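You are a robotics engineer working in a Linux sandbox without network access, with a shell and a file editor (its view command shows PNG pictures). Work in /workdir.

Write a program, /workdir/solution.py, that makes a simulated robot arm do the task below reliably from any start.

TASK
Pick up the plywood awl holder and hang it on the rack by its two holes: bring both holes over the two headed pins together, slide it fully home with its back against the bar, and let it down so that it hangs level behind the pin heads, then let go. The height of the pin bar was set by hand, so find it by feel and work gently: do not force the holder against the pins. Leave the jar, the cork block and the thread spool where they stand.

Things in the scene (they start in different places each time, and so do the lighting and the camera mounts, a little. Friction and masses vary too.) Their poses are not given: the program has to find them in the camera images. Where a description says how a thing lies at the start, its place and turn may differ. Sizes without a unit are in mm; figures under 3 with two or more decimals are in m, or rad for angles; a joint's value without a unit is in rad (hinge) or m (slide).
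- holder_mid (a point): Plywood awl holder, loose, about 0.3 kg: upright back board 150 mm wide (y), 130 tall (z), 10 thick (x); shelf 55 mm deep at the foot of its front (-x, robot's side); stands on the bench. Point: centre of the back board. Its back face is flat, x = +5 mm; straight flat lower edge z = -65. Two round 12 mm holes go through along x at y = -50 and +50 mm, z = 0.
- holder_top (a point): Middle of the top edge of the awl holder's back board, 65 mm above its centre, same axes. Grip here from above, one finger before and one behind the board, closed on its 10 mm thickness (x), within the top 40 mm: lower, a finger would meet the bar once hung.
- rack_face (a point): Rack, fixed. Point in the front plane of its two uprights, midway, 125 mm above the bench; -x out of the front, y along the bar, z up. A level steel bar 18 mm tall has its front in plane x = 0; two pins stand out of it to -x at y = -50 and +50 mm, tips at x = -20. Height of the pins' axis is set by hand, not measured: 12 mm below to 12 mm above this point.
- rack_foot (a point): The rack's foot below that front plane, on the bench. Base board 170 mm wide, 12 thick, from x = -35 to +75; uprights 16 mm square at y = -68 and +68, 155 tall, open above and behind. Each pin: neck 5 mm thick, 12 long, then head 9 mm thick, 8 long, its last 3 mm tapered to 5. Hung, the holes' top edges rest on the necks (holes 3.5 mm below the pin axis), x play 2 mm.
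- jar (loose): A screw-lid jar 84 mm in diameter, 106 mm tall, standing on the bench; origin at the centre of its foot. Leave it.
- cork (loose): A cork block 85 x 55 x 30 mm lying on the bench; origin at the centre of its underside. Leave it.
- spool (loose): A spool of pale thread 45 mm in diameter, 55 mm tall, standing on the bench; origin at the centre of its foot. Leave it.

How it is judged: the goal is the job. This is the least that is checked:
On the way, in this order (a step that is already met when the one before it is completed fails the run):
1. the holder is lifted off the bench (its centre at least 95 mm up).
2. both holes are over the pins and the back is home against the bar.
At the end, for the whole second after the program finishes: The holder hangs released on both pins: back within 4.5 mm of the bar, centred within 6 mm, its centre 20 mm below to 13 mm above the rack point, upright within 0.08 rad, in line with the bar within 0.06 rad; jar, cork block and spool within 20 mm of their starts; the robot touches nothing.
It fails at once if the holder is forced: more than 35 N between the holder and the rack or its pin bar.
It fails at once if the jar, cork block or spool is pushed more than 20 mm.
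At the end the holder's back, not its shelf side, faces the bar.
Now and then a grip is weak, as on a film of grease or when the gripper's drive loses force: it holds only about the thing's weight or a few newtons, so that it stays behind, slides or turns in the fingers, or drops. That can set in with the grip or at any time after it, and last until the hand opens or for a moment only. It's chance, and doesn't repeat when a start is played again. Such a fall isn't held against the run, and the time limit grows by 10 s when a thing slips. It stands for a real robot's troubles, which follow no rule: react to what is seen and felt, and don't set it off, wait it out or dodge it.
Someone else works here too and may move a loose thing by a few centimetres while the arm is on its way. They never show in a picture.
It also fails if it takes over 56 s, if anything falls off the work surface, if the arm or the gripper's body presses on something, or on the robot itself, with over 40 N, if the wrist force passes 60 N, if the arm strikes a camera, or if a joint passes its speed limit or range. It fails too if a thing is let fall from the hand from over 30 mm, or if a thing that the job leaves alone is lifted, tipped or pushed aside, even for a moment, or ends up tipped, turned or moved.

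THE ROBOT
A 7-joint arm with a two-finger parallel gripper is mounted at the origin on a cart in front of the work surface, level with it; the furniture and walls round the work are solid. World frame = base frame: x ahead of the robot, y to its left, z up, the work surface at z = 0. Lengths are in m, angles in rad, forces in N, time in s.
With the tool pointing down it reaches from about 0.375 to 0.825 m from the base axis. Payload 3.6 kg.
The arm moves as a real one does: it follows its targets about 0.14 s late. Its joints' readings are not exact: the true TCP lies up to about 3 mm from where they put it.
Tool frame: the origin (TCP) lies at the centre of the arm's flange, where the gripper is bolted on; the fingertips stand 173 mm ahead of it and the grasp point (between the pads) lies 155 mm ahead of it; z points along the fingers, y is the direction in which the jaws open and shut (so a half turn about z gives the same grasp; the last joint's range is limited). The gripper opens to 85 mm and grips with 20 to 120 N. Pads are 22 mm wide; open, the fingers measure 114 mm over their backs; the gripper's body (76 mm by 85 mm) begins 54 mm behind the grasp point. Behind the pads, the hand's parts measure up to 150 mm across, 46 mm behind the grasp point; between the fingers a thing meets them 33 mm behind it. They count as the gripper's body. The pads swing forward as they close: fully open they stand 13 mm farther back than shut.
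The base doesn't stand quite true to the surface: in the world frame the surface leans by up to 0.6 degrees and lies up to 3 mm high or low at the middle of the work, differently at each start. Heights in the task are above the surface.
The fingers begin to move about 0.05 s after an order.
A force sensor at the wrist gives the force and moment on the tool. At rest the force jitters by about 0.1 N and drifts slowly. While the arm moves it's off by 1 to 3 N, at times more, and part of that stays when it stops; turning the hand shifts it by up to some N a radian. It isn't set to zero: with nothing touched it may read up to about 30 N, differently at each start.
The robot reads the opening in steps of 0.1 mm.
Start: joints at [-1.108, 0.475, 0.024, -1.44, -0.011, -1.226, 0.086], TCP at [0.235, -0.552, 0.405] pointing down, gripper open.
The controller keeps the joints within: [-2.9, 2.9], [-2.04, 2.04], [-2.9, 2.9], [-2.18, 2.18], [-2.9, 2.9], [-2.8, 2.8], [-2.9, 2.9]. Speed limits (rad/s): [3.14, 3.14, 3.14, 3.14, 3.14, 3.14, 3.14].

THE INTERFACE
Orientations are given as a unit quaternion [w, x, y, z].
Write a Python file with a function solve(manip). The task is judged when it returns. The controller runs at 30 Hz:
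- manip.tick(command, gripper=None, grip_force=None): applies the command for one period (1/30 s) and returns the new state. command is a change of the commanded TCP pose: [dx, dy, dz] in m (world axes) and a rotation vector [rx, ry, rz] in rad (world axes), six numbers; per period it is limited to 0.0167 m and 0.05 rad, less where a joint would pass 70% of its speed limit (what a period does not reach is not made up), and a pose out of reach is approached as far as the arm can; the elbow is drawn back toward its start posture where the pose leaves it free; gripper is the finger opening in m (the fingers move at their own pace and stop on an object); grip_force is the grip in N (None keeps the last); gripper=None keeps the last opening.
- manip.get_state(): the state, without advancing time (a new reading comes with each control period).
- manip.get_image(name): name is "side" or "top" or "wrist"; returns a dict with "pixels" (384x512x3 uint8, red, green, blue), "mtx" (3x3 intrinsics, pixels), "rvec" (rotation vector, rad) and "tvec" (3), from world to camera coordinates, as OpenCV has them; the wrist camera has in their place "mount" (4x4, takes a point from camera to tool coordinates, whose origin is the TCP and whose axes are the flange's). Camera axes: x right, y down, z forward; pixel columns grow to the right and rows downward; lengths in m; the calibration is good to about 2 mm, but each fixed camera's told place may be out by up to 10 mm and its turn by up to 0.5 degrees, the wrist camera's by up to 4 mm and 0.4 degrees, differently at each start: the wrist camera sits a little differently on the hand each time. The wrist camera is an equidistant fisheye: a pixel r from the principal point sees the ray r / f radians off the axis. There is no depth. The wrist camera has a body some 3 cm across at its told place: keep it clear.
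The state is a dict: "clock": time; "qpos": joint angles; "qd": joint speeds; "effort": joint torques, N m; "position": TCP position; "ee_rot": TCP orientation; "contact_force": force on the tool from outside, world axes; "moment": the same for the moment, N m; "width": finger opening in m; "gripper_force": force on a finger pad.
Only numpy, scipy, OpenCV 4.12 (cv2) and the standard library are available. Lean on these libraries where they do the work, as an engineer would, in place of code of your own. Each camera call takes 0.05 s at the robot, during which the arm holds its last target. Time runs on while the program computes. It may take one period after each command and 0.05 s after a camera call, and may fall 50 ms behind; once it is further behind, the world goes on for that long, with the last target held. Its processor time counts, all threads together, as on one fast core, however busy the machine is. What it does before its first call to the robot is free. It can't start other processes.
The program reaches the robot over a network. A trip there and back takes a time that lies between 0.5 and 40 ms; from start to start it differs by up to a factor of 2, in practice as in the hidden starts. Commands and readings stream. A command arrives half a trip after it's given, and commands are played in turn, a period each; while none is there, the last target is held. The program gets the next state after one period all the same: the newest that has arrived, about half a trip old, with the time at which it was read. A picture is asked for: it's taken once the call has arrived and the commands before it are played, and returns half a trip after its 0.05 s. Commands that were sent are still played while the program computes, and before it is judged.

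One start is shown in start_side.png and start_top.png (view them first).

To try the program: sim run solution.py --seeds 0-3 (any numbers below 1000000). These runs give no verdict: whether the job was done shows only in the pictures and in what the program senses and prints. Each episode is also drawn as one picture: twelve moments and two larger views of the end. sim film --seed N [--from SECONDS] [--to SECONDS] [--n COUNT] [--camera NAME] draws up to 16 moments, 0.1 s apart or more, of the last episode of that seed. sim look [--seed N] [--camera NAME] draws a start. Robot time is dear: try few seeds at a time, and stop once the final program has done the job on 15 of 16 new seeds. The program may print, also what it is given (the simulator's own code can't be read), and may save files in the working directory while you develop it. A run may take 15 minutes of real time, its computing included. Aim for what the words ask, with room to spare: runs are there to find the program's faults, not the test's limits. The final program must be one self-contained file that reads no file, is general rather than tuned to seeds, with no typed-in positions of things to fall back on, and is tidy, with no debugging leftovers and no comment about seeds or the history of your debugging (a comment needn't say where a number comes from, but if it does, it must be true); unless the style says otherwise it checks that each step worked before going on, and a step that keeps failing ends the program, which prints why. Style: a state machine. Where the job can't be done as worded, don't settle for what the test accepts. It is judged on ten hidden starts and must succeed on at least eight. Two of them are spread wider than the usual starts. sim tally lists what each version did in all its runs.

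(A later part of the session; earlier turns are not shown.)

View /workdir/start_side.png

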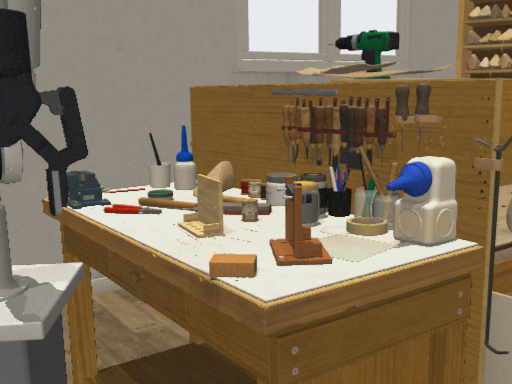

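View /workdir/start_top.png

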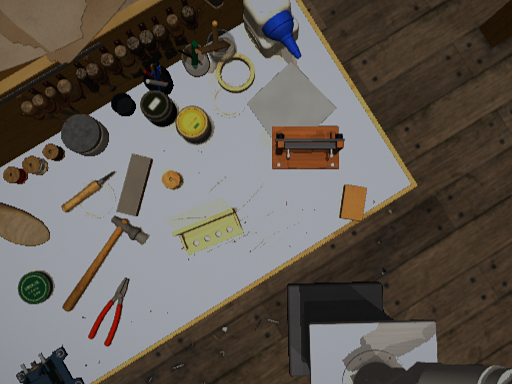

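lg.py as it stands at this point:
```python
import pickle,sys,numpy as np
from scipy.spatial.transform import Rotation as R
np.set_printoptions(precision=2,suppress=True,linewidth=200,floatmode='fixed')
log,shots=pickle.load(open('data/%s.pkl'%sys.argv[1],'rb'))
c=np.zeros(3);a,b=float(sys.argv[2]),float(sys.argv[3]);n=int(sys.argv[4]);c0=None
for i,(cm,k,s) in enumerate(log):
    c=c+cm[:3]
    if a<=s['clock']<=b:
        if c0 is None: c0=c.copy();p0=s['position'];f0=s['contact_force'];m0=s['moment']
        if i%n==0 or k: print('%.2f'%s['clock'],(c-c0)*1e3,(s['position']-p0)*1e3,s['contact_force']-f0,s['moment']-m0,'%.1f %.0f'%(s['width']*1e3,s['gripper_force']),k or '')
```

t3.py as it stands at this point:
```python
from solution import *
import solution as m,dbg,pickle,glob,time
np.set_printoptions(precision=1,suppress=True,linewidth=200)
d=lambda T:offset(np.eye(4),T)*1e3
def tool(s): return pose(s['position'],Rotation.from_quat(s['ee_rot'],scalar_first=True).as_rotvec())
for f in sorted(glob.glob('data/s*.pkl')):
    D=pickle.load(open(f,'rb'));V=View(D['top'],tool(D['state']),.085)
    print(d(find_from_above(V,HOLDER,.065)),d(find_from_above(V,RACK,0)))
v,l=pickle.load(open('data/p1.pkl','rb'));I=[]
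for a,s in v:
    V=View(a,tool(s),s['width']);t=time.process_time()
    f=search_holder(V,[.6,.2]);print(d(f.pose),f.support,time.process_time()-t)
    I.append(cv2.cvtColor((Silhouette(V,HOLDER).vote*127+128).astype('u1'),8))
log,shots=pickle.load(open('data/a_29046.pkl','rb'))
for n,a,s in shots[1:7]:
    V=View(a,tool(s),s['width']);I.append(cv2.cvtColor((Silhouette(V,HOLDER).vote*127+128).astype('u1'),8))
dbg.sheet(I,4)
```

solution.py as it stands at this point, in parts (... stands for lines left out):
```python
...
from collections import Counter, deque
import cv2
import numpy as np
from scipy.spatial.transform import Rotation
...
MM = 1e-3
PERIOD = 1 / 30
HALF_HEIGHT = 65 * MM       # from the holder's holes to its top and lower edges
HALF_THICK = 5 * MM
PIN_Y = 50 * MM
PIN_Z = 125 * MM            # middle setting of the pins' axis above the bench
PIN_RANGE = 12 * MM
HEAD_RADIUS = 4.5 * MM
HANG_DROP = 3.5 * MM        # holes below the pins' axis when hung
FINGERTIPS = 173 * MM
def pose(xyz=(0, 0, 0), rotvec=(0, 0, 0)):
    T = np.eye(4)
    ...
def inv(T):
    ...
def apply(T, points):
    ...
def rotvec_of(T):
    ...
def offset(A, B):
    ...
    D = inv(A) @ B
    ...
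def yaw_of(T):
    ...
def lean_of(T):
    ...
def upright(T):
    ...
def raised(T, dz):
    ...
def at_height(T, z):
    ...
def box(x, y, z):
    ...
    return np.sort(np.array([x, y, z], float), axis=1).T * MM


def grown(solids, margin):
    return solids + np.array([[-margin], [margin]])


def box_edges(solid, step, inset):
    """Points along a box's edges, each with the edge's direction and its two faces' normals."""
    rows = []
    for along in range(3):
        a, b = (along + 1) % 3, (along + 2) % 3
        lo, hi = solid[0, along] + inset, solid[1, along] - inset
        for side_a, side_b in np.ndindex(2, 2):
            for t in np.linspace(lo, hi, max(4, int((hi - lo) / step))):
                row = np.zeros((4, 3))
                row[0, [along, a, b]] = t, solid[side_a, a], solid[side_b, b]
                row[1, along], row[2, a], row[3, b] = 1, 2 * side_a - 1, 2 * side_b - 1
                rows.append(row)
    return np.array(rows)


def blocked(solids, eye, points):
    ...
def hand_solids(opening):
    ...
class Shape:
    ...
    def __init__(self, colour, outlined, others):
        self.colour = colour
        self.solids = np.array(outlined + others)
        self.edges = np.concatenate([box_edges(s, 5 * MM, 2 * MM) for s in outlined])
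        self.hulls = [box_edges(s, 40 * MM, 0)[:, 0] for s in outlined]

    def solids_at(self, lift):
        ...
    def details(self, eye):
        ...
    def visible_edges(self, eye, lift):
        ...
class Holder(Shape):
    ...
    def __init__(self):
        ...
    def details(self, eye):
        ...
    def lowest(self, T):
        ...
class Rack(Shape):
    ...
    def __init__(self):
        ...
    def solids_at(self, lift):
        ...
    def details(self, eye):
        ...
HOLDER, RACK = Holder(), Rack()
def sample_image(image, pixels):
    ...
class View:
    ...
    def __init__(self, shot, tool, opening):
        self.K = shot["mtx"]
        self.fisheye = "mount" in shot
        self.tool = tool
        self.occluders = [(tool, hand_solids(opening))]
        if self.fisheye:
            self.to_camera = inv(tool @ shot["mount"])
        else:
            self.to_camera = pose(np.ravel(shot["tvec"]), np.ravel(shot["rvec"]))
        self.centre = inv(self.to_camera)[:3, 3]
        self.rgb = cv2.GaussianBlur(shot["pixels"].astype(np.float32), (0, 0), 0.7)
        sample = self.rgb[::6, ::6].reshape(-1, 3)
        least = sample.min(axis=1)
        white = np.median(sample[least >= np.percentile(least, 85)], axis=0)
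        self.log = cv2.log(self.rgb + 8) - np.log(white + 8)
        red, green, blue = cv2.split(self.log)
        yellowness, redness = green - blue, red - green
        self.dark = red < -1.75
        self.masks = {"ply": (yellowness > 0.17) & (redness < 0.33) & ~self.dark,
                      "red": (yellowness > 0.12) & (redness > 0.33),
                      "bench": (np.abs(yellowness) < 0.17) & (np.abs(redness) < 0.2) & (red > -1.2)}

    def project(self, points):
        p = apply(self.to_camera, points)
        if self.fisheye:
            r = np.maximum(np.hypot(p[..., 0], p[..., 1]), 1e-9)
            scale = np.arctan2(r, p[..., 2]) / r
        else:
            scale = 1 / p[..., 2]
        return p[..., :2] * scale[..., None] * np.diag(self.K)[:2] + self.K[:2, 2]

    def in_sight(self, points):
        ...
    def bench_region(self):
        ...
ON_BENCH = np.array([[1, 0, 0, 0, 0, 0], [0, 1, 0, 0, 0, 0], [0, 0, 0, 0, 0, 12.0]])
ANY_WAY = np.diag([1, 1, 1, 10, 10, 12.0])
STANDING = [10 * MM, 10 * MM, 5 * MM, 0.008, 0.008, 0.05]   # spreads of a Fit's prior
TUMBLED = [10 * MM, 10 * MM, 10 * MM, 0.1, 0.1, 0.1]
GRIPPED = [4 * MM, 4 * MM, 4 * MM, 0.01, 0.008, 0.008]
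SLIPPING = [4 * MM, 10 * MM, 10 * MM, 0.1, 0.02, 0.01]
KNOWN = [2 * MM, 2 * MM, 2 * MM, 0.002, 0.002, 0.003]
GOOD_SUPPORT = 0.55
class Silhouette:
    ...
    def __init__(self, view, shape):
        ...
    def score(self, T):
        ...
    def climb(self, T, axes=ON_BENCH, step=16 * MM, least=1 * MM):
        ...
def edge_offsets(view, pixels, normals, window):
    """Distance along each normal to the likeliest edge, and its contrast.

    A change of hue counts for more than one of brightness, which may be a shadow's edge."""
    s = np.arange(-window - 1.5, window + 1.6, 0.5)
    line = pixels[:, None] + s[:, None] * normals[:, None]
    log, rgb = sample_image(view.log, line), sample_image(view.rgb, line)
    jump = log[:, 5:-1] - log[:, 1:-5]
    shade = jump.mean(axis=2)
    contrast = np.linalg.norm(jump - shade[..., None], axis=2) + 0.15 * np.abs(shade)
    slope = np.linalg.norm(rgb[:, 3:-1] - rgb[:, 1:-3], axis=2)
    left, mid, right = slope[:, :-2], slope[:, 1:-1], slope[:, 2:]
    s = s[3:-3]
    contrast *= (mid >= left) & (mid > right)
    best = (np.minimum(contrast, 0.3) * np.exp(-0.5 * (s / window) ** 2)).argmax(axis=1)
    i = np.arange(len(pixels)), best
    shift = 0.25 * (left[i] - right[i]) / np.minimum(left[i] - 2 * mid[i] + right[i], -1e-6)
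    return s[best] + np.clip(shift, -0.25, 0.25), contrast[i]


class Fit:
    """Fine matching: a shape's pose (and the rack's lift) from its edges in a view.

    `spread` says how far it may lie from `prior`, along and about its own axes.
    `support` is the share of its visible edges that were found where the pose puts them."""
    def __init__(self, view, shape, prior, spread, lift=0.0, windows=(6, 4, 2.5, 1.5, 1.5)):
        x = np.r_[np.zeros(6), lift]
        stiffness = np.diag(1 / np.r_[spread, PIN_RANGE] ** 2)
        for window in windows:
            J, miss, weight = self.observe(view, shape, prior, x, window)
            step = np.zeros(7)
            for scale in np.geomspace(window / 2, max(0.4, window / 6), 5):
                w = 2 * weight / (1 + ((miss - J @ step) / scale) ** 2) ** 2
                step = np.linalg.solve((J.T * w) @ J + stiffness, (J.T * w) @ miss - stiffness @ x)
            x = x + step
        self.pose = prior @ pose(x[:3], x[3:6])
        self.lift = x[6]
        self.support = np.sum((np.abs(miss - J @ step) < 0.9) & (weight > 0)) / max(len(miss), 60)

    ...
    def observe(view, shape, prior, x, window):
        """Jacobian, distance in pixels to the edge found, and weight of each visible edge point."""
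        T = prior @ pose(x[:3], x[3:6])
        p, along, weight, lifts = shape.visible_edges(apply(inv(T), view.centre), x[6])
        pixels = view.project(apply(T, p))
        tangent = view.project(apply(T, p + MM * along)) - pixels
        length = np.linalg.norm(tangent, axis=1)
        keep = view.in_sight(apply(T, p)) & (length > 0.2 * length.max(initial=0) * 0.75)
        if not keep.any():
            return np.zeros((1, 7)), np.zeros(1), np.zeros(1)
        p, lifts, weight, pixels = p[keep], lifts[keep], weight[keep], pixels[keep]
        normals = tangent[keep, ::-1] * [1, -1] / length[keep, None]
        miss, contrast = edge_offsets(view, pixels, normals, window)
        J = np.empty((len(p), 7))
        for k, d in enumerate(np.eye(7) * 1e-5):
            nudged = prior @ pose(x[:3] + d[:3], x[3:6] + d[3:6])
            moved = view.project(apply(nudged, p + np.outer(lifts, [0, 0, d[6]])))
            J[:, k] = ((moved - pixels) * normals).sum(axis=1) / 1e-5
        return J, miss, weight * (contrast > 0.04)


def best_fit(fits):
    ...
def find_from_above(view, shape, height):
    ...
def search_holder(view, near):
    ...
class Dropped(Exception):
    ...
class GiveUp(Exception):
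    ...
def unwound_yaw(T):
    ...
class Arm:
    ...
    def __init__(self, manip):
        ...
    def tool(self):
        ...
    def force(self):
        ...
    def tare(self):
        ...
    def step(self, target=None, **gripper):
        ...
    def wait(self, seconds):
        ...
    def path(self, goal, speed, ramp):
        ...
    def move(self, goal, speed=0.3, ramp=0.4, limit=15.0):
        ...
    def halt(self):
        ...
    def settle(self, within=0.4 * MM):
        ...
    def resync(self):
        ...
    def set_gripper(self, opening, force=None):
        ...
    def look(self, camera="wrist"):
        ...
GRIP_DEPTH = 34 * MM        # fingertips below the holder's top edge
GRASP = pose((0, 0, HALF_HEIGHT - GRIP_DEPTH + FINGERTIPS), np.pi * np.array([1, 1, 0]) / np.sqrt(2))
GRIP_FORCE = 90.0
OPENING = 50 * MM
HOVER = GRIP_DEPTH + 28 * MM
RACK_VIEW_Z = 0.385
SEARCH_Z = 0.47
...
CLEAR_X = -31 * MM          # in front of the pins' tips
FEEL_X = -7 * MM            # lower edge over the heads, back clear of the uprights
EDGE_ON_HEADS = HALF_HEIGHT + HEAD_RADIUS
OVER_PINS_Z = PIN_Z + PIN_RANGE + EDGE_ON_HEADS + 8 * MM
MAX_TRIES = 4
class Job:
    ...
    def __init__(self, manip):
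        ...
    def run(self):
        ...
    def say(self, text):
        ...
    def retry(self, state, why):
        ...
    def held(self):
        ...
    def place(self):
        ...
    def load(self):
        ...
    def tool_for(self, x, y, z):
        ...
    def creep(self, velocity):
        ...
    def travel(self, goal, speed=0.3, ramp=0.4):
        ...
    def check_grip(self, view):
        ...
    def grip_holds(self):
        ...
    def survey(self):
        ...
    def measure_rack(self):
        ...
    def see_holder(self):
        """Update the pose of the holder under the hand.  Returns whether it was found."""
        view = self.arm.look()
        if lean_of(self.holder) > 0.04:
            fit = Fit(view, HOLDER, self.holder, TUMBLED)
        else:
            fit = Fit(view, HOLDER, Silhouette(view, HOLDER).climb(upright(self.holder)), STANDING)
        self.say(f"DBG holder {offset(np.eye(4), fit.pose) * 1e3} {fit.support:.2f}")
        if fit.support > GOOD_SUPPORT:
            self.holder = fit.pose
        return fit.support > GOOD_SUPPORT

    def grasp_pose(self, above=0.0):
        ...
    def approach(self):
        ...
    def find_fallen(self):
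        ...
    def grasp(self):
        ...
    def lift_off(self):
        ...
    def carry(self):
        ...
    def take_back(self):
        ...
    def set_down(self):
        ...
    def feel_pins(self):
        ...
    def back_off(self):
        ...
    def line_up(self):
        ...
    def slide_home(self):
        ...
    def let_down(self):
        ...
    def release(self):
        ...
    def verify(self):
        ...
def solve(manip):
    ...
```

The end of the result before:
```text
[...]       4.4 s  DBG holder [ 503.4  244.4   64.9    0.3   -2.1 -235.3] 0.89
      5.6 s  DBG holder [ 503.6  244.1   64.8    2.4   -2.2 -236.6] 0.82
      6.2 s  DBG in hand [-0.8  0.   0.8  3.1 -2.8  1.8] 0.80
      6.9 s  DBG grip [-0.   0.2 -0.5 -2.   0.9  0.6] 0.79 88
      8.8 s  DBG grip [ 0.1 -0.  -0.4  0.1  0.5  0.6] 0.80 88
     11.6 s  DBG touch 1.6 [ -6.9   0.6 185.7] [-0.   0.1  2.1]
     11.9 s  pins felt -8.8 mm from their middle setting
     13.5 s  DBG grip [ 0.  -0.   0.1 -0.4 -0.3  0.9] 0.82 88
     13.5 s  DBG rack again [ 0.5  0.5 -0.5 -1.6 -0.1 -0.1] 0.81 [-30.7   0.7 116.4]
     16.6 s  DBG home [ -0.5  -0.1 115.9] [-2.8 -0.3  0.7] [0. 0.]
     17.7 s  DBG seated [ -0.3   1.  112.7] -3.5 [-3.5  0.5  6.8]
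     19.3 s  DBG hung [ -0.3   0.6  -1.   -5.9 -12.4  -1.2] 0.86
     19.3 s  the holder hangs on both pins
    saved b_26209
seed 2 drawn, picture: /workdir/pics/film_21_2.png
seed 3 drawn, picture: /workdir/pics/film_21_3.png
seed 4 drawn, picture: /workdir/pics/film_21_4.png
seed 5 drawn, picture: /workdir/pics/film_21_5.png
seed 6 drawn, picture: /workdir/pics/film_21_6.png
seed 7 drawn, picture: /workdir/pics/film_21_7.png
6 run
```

```bash
cd /workdir; cat > rp.py <<'E'
from solution import *
import solution as m,dbg,pickle,sys
np.set_printoptions(precision=1,suppress=True,linewidth=200)
def tool(s): return pose(s['position'],Rotation.from_quat(s['ee_rot'],scalar_first=True).as_rotvec())
def load(tag):
    log,shots=pickle.load(open('data/%s.pkl'%tag,'rb'))
    return [(s,View(a,tool(s),s['width'])) for n,a,s in shots]
E
cat > t4.py <<'E'
from rp import *
S=load('b_28947')
R=find_from_above(S[0][1],RACK,0);V=S[1][1]
f=Fit(V,RACK,Silhouette(V,RACK).climb(R,step=.008),STANDING)
c=(170,80,350,330)
I=[dbg.draw(m,V,[(RACK,f.pose,f.lift)],4,c)]
for i in (3,4,7):
    V=S[i][1];h=Fit(V,HOLDER,V.tool@inv(GRASP),GRIPPED)
    I.append(dbg.draw(m,V,[(HOLDER,h.pose,0)]+([(RACK,f.pose,f.lift)] if i==7 else []),4,c))
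I+=[dbg.draw(m,S[i][1],[],4,c) for i in (4,7)]
dbg.sheet(I,3)
E
python3 t4.py; python3 lg.py b_28947 14.2 16.2 2; python3 lg.py b_28364 8 11.5 2 | awk '{print $1,$(NF-1),$NF}' | tr '\n' ';'
```

View /workdir/pics/o.png

```text
14.28 [0.00 0.00 0.00] [0.00 0.00 0.00] [0.00 0.00 0.00] [0.00 0.00 0.00] 8.9 88 
14.35 [ 1.19 -0.14 -0.01] [ 0.08 -0.17 -0.09] [-0.10  0.32  0.23] [ 0.02  0.00 -0.00] 8.9 88 
14.42 [ 2.38 -0.28 -0.02] [ 0.31 -0.56 -0.55] [0.15 0.04 0.58] [0.01 0.00 0.00] 8.9 88 
14.48 [ 3.18 -0.38 -0.02] [ 0.71 -1.25 -1.45] [-0.18 -0.13  0.26] [ 0.00  0.01 -0.00] 8.9 88 
14.55 [ 3.97 -0.47 -0.03] [ 1.44 -1.65 -1.84] [-0.86 -0.31  0.67] [-0.03  0.07  0.01] 8.9 88 
14.62 [ 4.77 -0.57 -0.03] [ 2.58 -1.45 -1.55] [-0.06  0.15  0.48] [ 0.03 -0.01 -0.00] 8.9 88 
14.68 [ 5.56 -0.67 -0.04] [ 3.69 -1.30 -1.20] [-0.22  0.08  0.70] [ 0.01 -0.01  0.01] 8.9 88 
14.75 [ 6.35 -0.77 -0.04] [ 4.69 -1.24 -0.95] [-0.28  0.16  0.38] [0.00 0.00 0.00] 8.9 88 
14.82 [ 7.15 -0.87 -0.05] [ 5.61 -1.22 -0.78] [-0.43 -0.25  0.36] [ 0.00  0.01 -0.00] 8.9 88 
14.88 [ 7.94 -0.96 -0.05] [ 6.49 -1.25 -0.66] [-0.34  0.03  0.53] [ 0.01  0.01 -0.00] 8.9 88 
14.95 [ 8.74 -1.06 -0.06] [ 7.35 -1.27 -0.58] [-0.12 -0.06  0.31] [-0.00  0.02 -0.00] 8.9 88 
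15.02 [ 9.53 -1.16 -0.06] [ 8.18 -1.33 -0.52] [-0.31  0.38  0.84] [0.00 0.01 0.00] 8.9 88 
15.08 [10.32 -1.26 -0.07] [ 9.01 -1.39 -0.49] [-0.19  0.55  0.17] [ 0.01  0.01 -0.01] 8.9 88 
15.15 [11.12 -1.35 -0.07] [ 9.83 -1.47 -0.45] [-0.27  0.22  0.34] [ 0.01  0.01 -0.00] 8.9 88 
15.22 [11.91 -1.45 -0.08] [10.64 -1.55 -0.43] [-0.78  0.00  0.37] [ 0.00  0.01 -0.00] 8.9 88 
15.28 [12.71 -1.55 -0.08] [11.35 -1.63 -0.44] [-1.95  0.37  0.98] [ 0.06  0.28 -0.01] 8.9 88 
15.35 [13.31 -1.62 -0.08] [11.75 -1.56 -0.63] [-3.47  0.27  0.90] [ 0.05  0.69 -0.02] 8.9 88 
15.42 [13.53 -1.65 -0.09] [12.13 -1.47 -0.83] [-5.61  0.26  1.39] [ 0.06  1.19 -0.06] 8.9 88 
15.48 [13.36 -1.63 -0.06] [12.43 -1.39 -1.01] [-7.33  0.60  1.97] [ 0.06  1.55 -0.07] 8.9 88 
15.55 [12.88 -1.57  0.01] [12.58 -1.32 -1.12] [-7.65  0.29  2.11] [ 0.04  1.63 -0.07] 8.9 88 
15.62 [12.40 -1.52  0.11] [12.60 -1.31 -1.14] [-7.52  0.38  1.55] [-0.00  1.58 -0.07] 8.9 88 
15.68 [11.97 -1.46  0.13] [12.60 -1.31 -1.14] [-7.49 -0.08  1.64] [-0.02  1.58 -0.07] 8.9 88 
15.75 [11.54 -1.41  0.19] [12.60 -1.31 -1.14] [-7.68 -0.12  1.78] [-0.02  1.58 -0.07] 8.9 88 
15.82 [11.09 -1.35  0.24] [12.60 -1.31 -1.14] [-7.39 -0.19  1.99] [-0.02  1.58 -0.07] 8.9 88 
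15.88 [10.72 -1.30  0.26] [12.60 -1.31 -1.14] [-7.48  0.03  1.83] [-0.02  1.58 -0.05] 8.9 88 
15.95 [ 9.62 -1.06  0.13] [12.60 -1.31 -1.14] [-7.57 -0.08  1.72] [-0.03  1.57 -0.03] 8.9 88 
16.02 [ 8.36 -0.79 -0.02] [12.53 -1.31 -1.28] [-5.86  0.56  2.12] [ 0.12  1.26 -0.01] 8.9 88 
16.08 [ 7.10 -0.51 -0.16] [12.29 -1.34 -1.95] [-3.43  0.57  1.55] [ 0.12  0.75 -0.02] 8.9 88 
16.15 [ 5.84 -0.24 -0.31] [11.70 -1.30 -2.46] [-0.30 -0.31  0.29] [ 0.00  0.03 -0.00] 8.9 88 
8.06 37.9 0;8.12 27.9 0;8.19 18.0 0;8.26 8.9 88;8.32 8.9 88;8.39 8.9 88;8.53 9.4 45;8.60 9.4 37;8.67 9.6 37;8.73 9.6 37;8.80 9.6 37;8.87 9.6 37;8.93 9.6 37;9.00 9.6 37;9.07 9.6 37;9.21 9.6 37;9.28 9.6 37;9.34 9.6 37;9.41 9.6 37;9.47 9.6 37;9.54 9.6 37;9.61 9.6 37;9.68 9.6 37;9.74 9.6 37;9.81 9.6 37;9.88 9.6 37;9.94 9.6 37;10.01 9.6 37;10.07 9.6 37;10.14 9.6 37;10.21 9.6 37;10.28 9.6 36;10.34 8.8 89;10.41 8.8 89;10.47 8.8 89;10.54 8.8 89;10.61 8.8 89;10.68 8.8 89;10.74 8.8 89;10.81 8.8 89;10.88 8.8 89;10.94 8.8 89;11.01 8.8 89;11.07 8.8 89;11.14 8.8 89;11.42 8.8 89;11.48 8.8 89;
```

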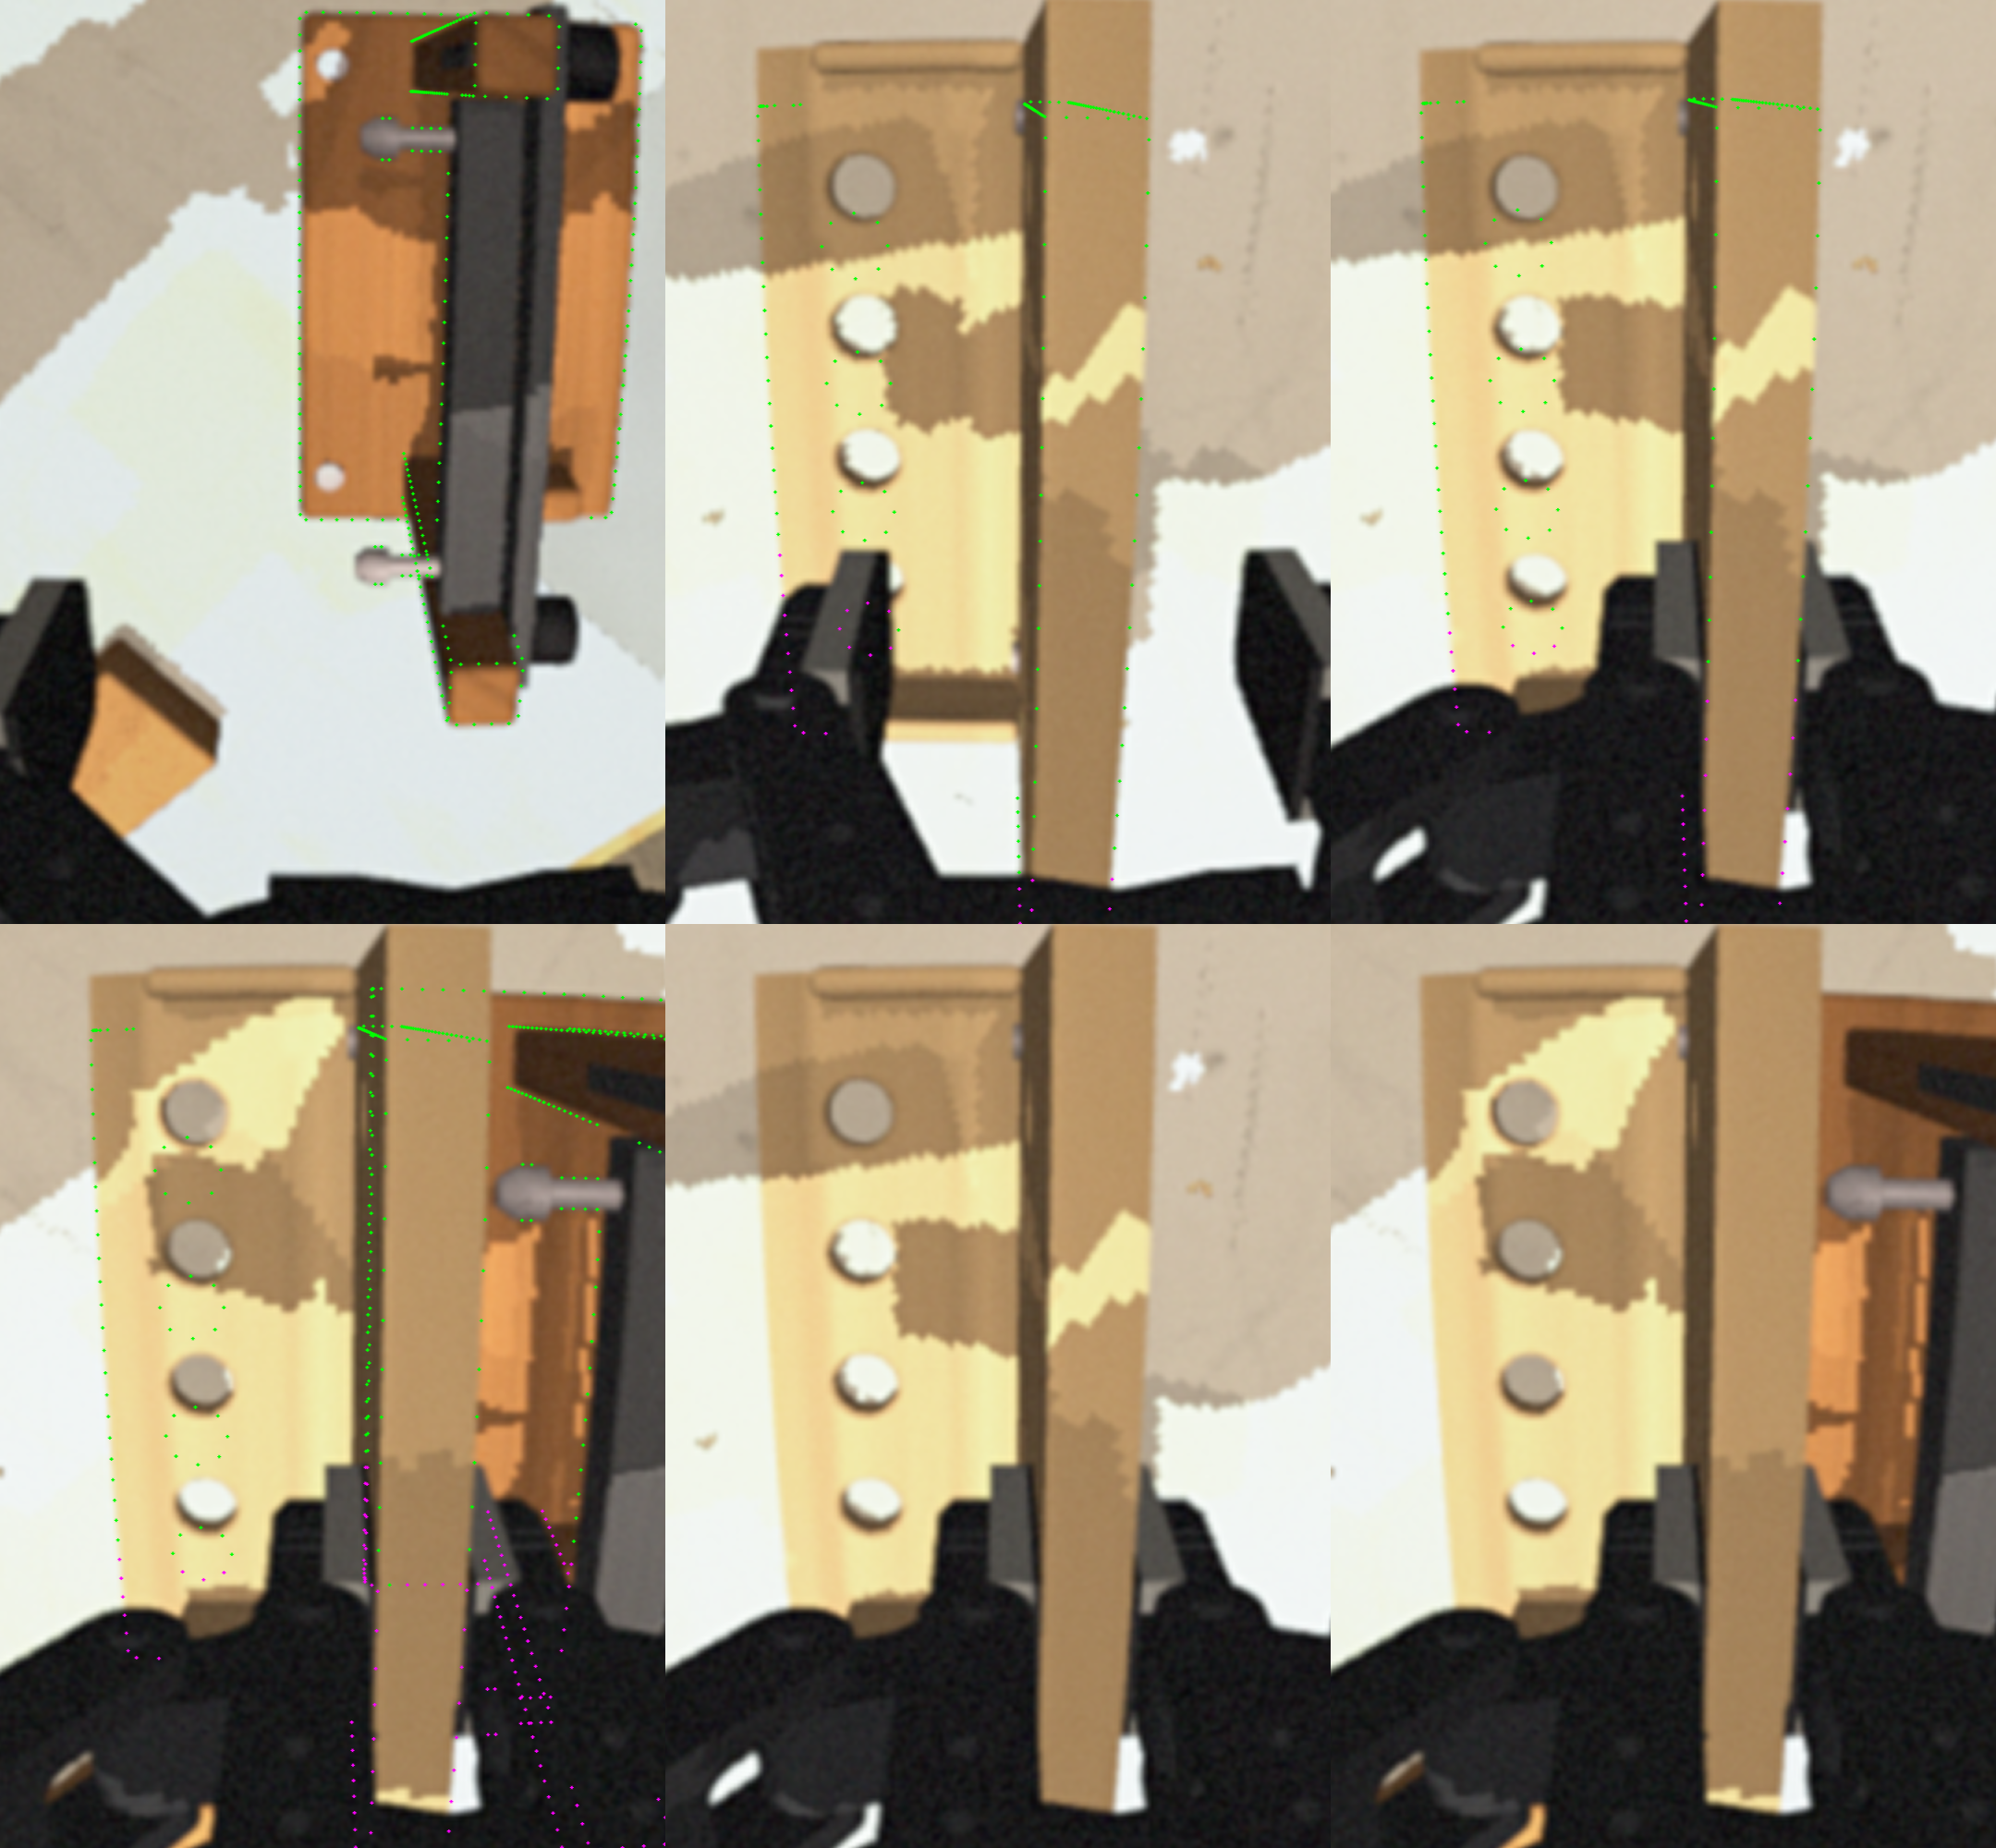

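```bash
cd /workdir; cat > t5.py <<'E'
from rp import *
import glob
I=[]
for f in sorted(glob.glob('data/[ab]_*.pkl')):
    S=load(f[5:-4]);V=S[2][1]
    r,g,b=cv2.split(V.log)
    y=cv2.applyColorMap(np.clip((g-b+.2)*255,0,255).astype('u1'),cv2.COLORMAP_TURBO)[...,::-1]
    o=np.hstack([V.rgb.astype('u1')[:330,130:380],y[:330,130:380]]).copy()
    I.append(o)
    bench=V.bench_region()[60:240,150:350]
    yy=(g-b)[60:240,150:350];rr=(r-g)[60:240,150:350];gg=g[60:240,150:350]
    X=np.stack([yy,rr,gg*.4],-1).reshape(-1,3).astype('f4')
    _,l,c=cv2.kmeans(X,5,None,(3,20,1e-3),3,cv2.KMEANS_PP_CENTERS);c[:,2]/=.4
    print(f,[tuple(np.round(k.astype(float),2).tolist()) for k in c[np.argsort(c[:,0])]])
dbg.sheet(I,4)
E
python3 t5.py
```

View /workdir/pics/o.png

```text
data/a_29046.pkl [(-0.1, -0.02, -1.27), (0.01, 0.01, -0.01), (0.03, 0.06, -0.6), (0.26, 0.16, -0.77), (0.32, 0.13, -0.19)]
data/a_29404.pkl [(0.01, 0.01, -0.76), (0.01, 0.0, -0.03), (0.26, 0.15, -1.01), (0.3, 0.15, -0.25), (0.42, 0.43, -1.08)]
data/b_25657.pkl [(0.05, 0.0, -0.01), (0.16, 0.1, -0.39), (0.38, 0.27, -1.36), (0.43, 0.22, -0.24), (0.44, 0.29, -0.68)]
data/b_26209.pkl [(0.03, 0.02, -0.03), (0.09, 0.1, -0.6), (0.33, 0.3, -1.15), (0.36, 0.28, -0.54), (0.55, 0.53, -1.03)]
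data/b_28364.pkl [(0.01, 0.01, -0.02), (0.03, 0.03, -0.9), (0.03, 0.04, -0.49), (0.29, 0.19, -1.13), (0.31, 0.17, -0.27)]
data/b_28947.pkl [(0.02, 0.0, -0.01), (0.05, 0.07, -1.64), (0.15, 0.13, -0.39), (0.44, 0.14, -0.16), (0.45, 0.3, -0.73)]
data/b_29153.pkl [(0.0, 0.0, -0.0), (0.14, 0.0, -0.01), (0.16, 0.12, -0.38), (0.46, 0.09, -0.1), (0.47, 0.26, -0.61)]
data/b_29818.pkl [(-0.09, -0.05, -1.31), (0.0, 0.0, -0.01), (0.24, 0.15, -1.45), (0.31, 0.17, -0.76), (0.32, 0.13, -0.21)]
```

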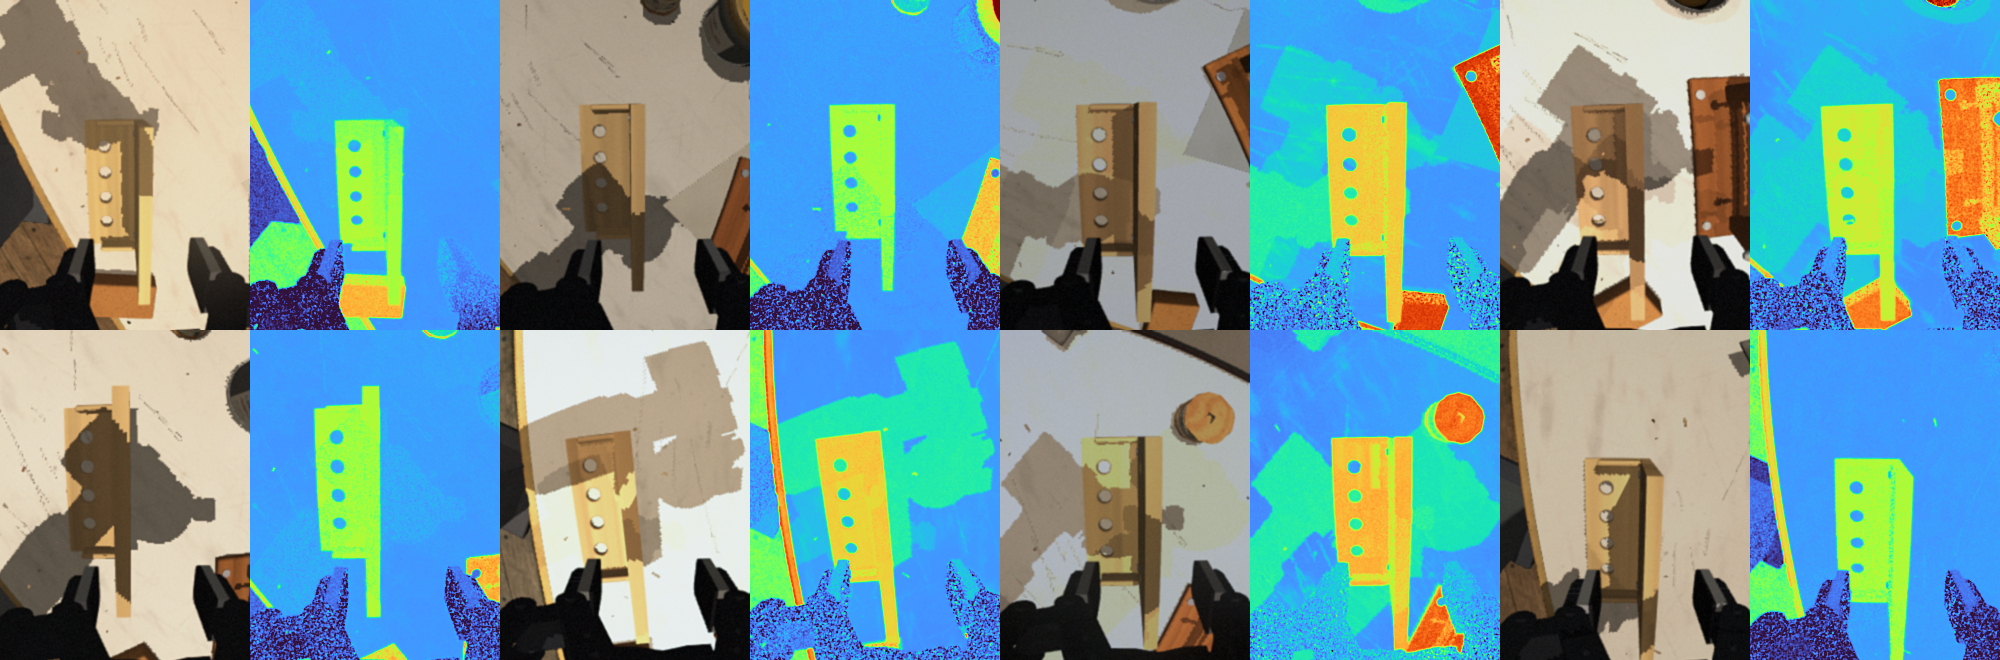

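```bash
cd /workdir; python3 - <<'E'
s=open('solution.py').read()
def rep(a,b):
    global s
    assert s.count(a)==1,a
    s=s.replace(a,b)
a=s.index('        self.masks = {');b=s.index('    def project(self')
s=s[:a]+'''        bench = (np.abs(yellowness) < 0.21) & (np.abs(redness) < 0.2) & (red > -1.2)
        # The lit bench may be overexposed; its shaded parts show the true tint of the light.
        inner = cv2.erode(bench.astype(np.uint8), np.ones((5, 5)))[::3, ::3] > 0
        yellowness -= np.percentile(yellowness[::3, ::3][inner], 88)
        redness -= np.percentile(redness[::3, ::3][inner], 88)
        self.masks = {"ply": (yellowness > 0.13) & (redness < 0.29) & ~self.dark,
                      "red": (yellowness > 0.08) & (redness > 0.29),
                      "bench": bench}

'''+s[b:]
rep('''    `support` is the share of its visible edges that were found where the pose puts them."""''',
'''    `support` is the share of its visible edges that were found where the pose puts them, taken
    apart for lengthwise and crosswise edges: the worse of the two counts."""''')
rep('J, miss, weight = self.observe','J, miss, weight, found = self.observe')
rep('w = 2 * weight / (1','w = 2 * weight * found / (1')
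rep('''        self.support = np.sum((np.abs(miss - J @ step) < 0.9) & (weight > 0)) / max(len(miss), 60)
''','''        agrees = found & (np.abs(miss - J @ step) < 1.0)
        crosswise = np.abs(J[:, 1]) > np.hypot(J[:, 0], J[:, 2])
        self.support = min(weight[part & agrees].sum() / max(weight[part].sum(), 10)
                           for part in (crosswise, ~crosswise))
''')
rep('''"""Jacobian, distance in pixels to the edge found, and weight of each visible edge point."""''',
'''"""Per visible edge point: Jacobian, pixels to the edge, weight, whether an edge was found."""''')
rep('''(length > 0.2 * length.max(initial=0) * 0.75)''','(length > 0.1)')
rep('return np.zeros((1, 7)), np.zeros(1), np.zeros(1)','return np.zeros((1, 7)), np.zeros(1), np.zeros(1), np.zeros(1, bool)')
rep('return J, miss, weight * (contrast > 0.04)','return J, miss, weight * np.minimum(length[keep], 1), contrast > 0.06')
rep('''def box_edges(solid, step, inset):''','''def box_edges(solid, step, least, inset):''')
rep('max(4, int((hi - lo) / step))','max(least, int((hi - lo) / step))')
rep('box_edges(s, 5 * MM, 2 * MM)','box_edges(s, 5 * MM, 6, 1.8 * MM)')
rep('box_edges(s, 40 * MM, 0)','box_edges(s, 40 * MM, 2, 0)')
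rep('''            fit = Fit(view, HOLDER, Silhouette(view, HOLDER).climb(upright(self.holder)), STANDING)
''','''            rough = Silhouette(view, HOLDER).climb(upright(self.holder))
            fit = best_fit(Fit(view, HOLDER, rough @ pose((0, y, 0)), STANDING) for y in (0, -7 * MM, 7 * MM))
''')
open('solution.py','w').write(s)
E
cat > t6.py <<'E'
from rp import *
import glob
d=lambda T:offset(np.eye(4),T)*1e3
I=[]
for f in sorted(glob.glob(sys.argv[1])):
    S=load(f[5:-4]);print(f)
    R=find_from_above(S[0][1],RACK,0);H=find_from_above(S[0][1],HOLDER,.065);V=S[1][1]
    r=Silhouette(V,RACK).climb(R,step=.008)
    ff=[Fit(V,RACK,r,STANDING,l) for l in(-.008,0,.008)];f=best_fit(ff)
    print(' rack',d(r)[[0,1,5]],d(f.pose),[round(k.lift*1e3,1) for k in ff],'%.2f'%f.support)
    I.append(cv2.cvtColor((Silhouette(V,RACK).vote*127+128).astype('u1'),8)[:330,130:380])
    I.append(cv2.cvtColor((Silhouette(S[2][1],HOLDER).vote*127+128).astype('u1'),8)[:330,130:380])
    for s,V in S[2:-1]:
        if s['width']>.02:
            H=Silhouette(V,HOLDER).climb(upright(H));ff=[Fit(V,HOLDER,H@pose((0,y,0)),STANDING) for y in(0,-.007,.007,.015)];h=best_fit(ff)
            print('  stand',d(H)[[0,1,5]],d(h.pose),[round(float(k.support),2) for k in ff]);H=h.pose;ih=inv(GRASP)
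        else:
            h=Fit(V,HOLDER,V.tool@ih,GRIPPED);print('  hand',offset(V.tool@inv(GRASP),h.pose)*1e3,'%.2f'%h.support, 'wrong: %.2f %.2f'%tuple(Fit(V,HOLDER,h.pose@pose(p),GRIPPED).support for p in((0,.012,0),(0,0,.02))))
dbg.sheet(I,8)
E
python3 t6.py 'data/[ab]_*.pkl'; python3 t3.py
```

```text
data/a_29046.pkl
 rack [635.4 133.8 305.4] [635.7 132.6  -4.8  -0.9  16.5 275.1] [np.float64(6.0), np.float64(10.0), np.float64(9.9)] 0.80
  stand [442.9 190.7 113.4] [442.  192.8  65.1  -2.9   9.3 112.6] [0.91, 0.09, 0.91, 0.13]
  stand [443.  191.8 112.6] [442.8 192.9  65.9  -5.3   7.6 110.8] [0.89, 0.11, 0.15, 0.13]
  stand [442.8 192.9  98.8] [442.8 193.2  65.4  -2.4   8.5 111.9] [0.77, 0.01, 0.0, 0.21]
  hand [-2.9 -0.5 -1.1 -3.3  5.7  0.5] 0.80 wrong: 0.19 0.59
  hand [-2.7 -0.6 -1.5 -4.5  3.1  1.6] 0.84 wrong: 0.21 0.61
  hand [-1.  -0.5  3.2 -2.9  8.8 -0.8] 0.54 wrong: 0.09 0.53
  hand [-1.1 -0.5  3.9 -3.2  6.4  0.9] 0.52 wrong: 0.15 0.51
data/a_29404.pkl
 rack [ 674.4  170.2 -257.4] [ 674.3  171.1   -2.4    6.6    9.2 -283.1] [np.float64(-6.3), np.float64(4.7), np.float64(4.6)] 0.76
  stand [541.5 250.  -24. ] [541.4 250.9  67.2  -0.2   5.6 -30.2] [0.8, 0.11, 0.8, 0.08]
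  stand [542.4 248.9 -30.2] [542.  250.1  67.4  -2.1   5.6 -31.4] [0.78, 0.05, 0.77, 0.13]
  stand [542.  249.1 -43.4] [542.2 250.2  67.5   0.7   5.3 -30.3] [0.75, 0.02, 0.0, 0.21]
  hand [ 1.1 -0.2 -0.3  0.1  6.6  0.9] 0.82 wrong: 0.15 0.67
  hand [ 1.2 -0.2 -0.4 -1.1  5.6  1.4] 0.80 wrong: 0.21 0.65
  hand [ 1.2 -0.5 -0.5  1.3  4.9  0.7] 0.78 wrong: 0.20 0.70
  hand [ 1.2 -0.5 -0.4  1.1  4.6  1.1] 0.80 wrong: 0.20 0.60
data/b_25657.pkl
 rack [667. 185. -72.] [664.9 185.4  -0.7   6.3  14.9 -69. ] [np.float64(-1.8), np.float64(4.8), np.float64(4.9)] 0.76
  stand [ 521.2  209.8 -580.3] [ 521.6  211.1   68.8    0.     9.4 -580.4] [0.9, 0.0, 0.93, 0.18]
  stand [ 522.6  211.1 -580.4] [ 521.9  211.2   68.3   -0.9    9.8 -580.2] [0.89, 0.14, 0.0, 0.15]
  hand [ 1.1  0.7  0.5 -4.5  7.3  1.3] 0.85 wrong: 0.20 0.65
  hand [ 1.2  0.7  0.3 -5.1  4.2  0.3] 0.80 wrong: 0.21 0.68
  hand [ 1.3  1.7  0.6 -5.1  2.7  0.8] 0.62 wrong: 0.21 0.68
  hand [ 1.3  0.8  0.8 -5.2  2.9  0.6] 0.83 wrong: 0.20 0.68
data/b_26209.pkl
 rack [ 601.4  237.2 -137.4] [ 601.2  238.4   -2.     9.9    1.8 -155.9] [np.float64(-10.5), np.float64(1.9), np.float64(1.9)] 0.79
  stand [ 501.9  241.3 -245.4] [ 503.4  244.4   64.9    0.3   -2.  -235.4] [0.82, 0.09, 0.83, 0.19]
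  stand [ 503.4  243.4 -235.4] [ 503.7  244.2   65.     1.    -2.4 -236.7] [0.8, 0.0, 0.0, 0.15]
  hand [-0.8  0.1  0.8  2.1 -2.7  1.6] 0.80 wrong: 0.26 0.67
  hand [-0.8  0.2  0.4  1.6 -1.8  2.8] 0.80 wrong: 0.23 0.64
  hand [-0.8  0.   0.2  2.8 -1.8  2.1] 0.80 wrong: 0.21 0.65
  hand [-0.8 -0.1  0.6  1.8 -2.7  2.3] 0.79 wrong: 0.15 0.66
data/b_28364.pkl
 rack [605. 147.  72.] [604.  147.4  -5.6  -0.1  -2.8  56.5] [np.float64(3.0), np.float64(3.0), np.float64(3.1)] 0.81
  stand [468.5 321.  -48. ] [469.1 321.   62.2   0.8  -5.  -42. ] [0.83, 0.11, 0.83, 0.15]
  stand [469.1 319.  -42. ] [469.9 320.5  61.4  -5.5  -4.8 -44. ] [0.67, 0.21, 0.66, 0.12]
  stand [468.9 320.5 -44. ] [469.4 321.   60.8   0.7  -2.7 -40.7] [0.63, 0.24, 0.08, 0.16]
  hand [ 0.4  0.7  1.3 -0.4 -0.7 -0.6] 0.62 wrong: 0.20 0.44
  hand [ 0.2  0.7  1.4 -1.2  2.2 -1.1] 0.62 wrong: 0.20 0.47
  hand [0.5 2.7 1.2 4.7 1.4 3.2] 0.47 wrong: 0.10 0.11
  hand [ 0.6  2.6  1.9 -0.5 -0.6  4.5] 0.48 wrong: 0.05 0.10
  hand [ 0.4  1.7  1.9  3.2 -0.3  1.4] 0.15 wrong: 0.07 0.25
data/b_28947.pkl
 rack [ 614.4  243.2 -125.4] [ 612.9  244.3   -7.4    7.7    6.8 -127.5] [np.float64(-0.5), np.float64(-0.5), np.float64(0.9)] 0.74
  stand [397.1 269.2 574.9] [394.4 273.8  61.1   7.   -3.6 563.6] [0.08, 0.13, 0.83, 0.12]
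  stand [394.4 272.8 563.6] [394.1 272.9  60.7   6.3  -2.3 562.6] [0.9, 0.05, 0.07, 0.14]
  hand [ 1.1 -1.2  1.   0.4  1.3 -2.3] 0.05 wrong: 0.85 0.07
  hand [ 1.2 -2.6  0.8  1.2  1.8 -1.6] 0.09 wrong: 0.81 0.11
  hand [ 1.2 -2.1  0.4  0.2  1.8 -2.7] 0.08 wrong: 0.83 0.05
  hand [ 1.2 -1.9  1.1 -0.2  0.6 -1.5] 0.12 wrong: 0.87 0.09
  hand [ 1.2 -1.5  0.9  1.2  1.1 -2.1] 0.09 wrong: 0.87 0.10
  hand [ 1.2 -2.   0.9  1.1  1.2 -2.1] 0.05 wrong: 0.89 0.11
  hand [ 1.2 -2.   0.8  1.5  1.3 -1.4] 0.05 wrong: 0.86 0.12
data/b_29153.pkl
 rack [ 552.4  227.2 -257.4] [ 551.8  224.9   -3.9    0.4   13.9 -240.6] [np.float64(-2.8), np.float64(8.1), np.float64(8.1)] 0.77
  stand [477.9 396.7 125.4] [477.5 398.3  63.3  -6.6   7.  120.1] [0.96, 0.04, 0.91, 0.18]
  stand [477.5 397.3 120.1] [477.5 397.9  63.1  -4.5   7.6 120.5] [0.9, 0.04, 0.05, 0.15]
  hand [-0.   1.3 -0.  -4.7  4.4  2.8] 0.83 wrong: 0.21 0.62
  hand [ 0.1  1.5 -0.3 -1.7  3.3  3.2] 0.88 wrong: 0.19 0.64
  hand [ 0.2  1.6  0.1 -0.9  1.   1.3] 0.86 wrong: 0.26 0.62
  hand [ 0.2  1.4  0.3 -3.1  0.8  2.1] 0.88 wrong: 0.20 0.66
data/b_29818.pkl
 rack [ 684.4  138.2 -245.4] [ 682.4  139.    -5.8    7.     2.2 -242.6] [np.float64(-7.5), np.float64(-1.6), np.float64(11.3)] 0.81
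  stand [364.1 349.2 442.9] [364.6 350.   61.2   6.7  -6.2 435.5] [0.9, 0.24, 0.9, 0.07]
  stand [363.6 350.  435.5] [363.7 350.8  61.   -0.6  -5.9 435.8] [0.91, 0.52, 0.0, 0.11]
  stand [363.7 349.8 435.8] [363.2 350.4  62.5   0.6  -4.8 437.5] [0.86, 0.04, 0.08, 0.16]
  hand [ 0.7 -0.1  2.5  0.9 -1.2 -2.6] 0.80 wrong: 0.21 0.62
  hand [ 1.  -0.1  2.2  1.  -3.  -1. ] 0.71 wrong: 0.25 0.55
  hand [ 1.  -0.3  2.4  4.1 -3.8 -2.2] 0.85 wrong: 0.20 0.64
  hand [ 1.  -0.5  2.9  2.3 -4.4 -1.6] 0.74 wrong: 0.15 0.54
[544.5 252.   65.    0.    0.  -48. ] [ 680.4  174.2    0.     0.     0.  -305.4]
[350.1 366.2  65.    0.    0.  442.9] [ 690.4  144.2    0.     0.     0.  -281.4]
[436.9 208.7  65.    0.    0.  113.4] [630.4 145.8   0.    0.    0.  305.4]
[482.5 291.   65.    0.    0.  -24. ] [605. 140.   0.   0.   0.  48.]
[469.9 401.7  65.    0.    0.  113.4] [ 542.4  229.2    0.     0.     0.  -257.4]
[405.1 276.2  65.    0.    0.  514.9] [ 610.4  240.2    0.     0.     0.  -113.4]
[ 520.2  209.8   65.     0.     0.  -580.3] [663. 184.   0.   0.   0. -72.]
[ 507.9  244.3   65.     0.     0.  -257.4] [ 607.4  237.2    0.     0.     0.  -161.4]
[ 411.9  268.3   65.     0.     0.  -137.4] [629.4 125.8   0.    0.    0.  185.4]
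[ 492.9  334.3   65.     0.     0.  -185.4] [622.4 137.8   0.    0.    0.  161.4]
[413.9 305.7  65.    0.    0.  185.4] [ 647.4  101.2    0.     0.     0.  -209.4]
[ 491.2  238.8   65.     0.     0.  -700.3] [ 629.4  144.2    0.     0.     0.  -305.4]
[539.2 249.5  66.7   5.2   7.7 -30.2] 0.8038268520318987 0.356420274
[540.  248.6  67.    2.2  -0.4 -28.1] 0.9703553818973264 0.3112235889999999
[540.7 249.8  66.4   3.1   8.  -30. ] 0.850028760452158 0.3431925950000001
[540.9 250.6  65.5   2.8  13.8 -30.7] 0.8346745116354349 0.30750479600000036
[541.9 249.3  66.4  -3.4   7.6 -31.7] 0.7755168874815286 0.34020715200000007
[540.6 248.9  66.7   1.7   7.3 -30.3] 0.7224107030594413 0.29554538799999985
```

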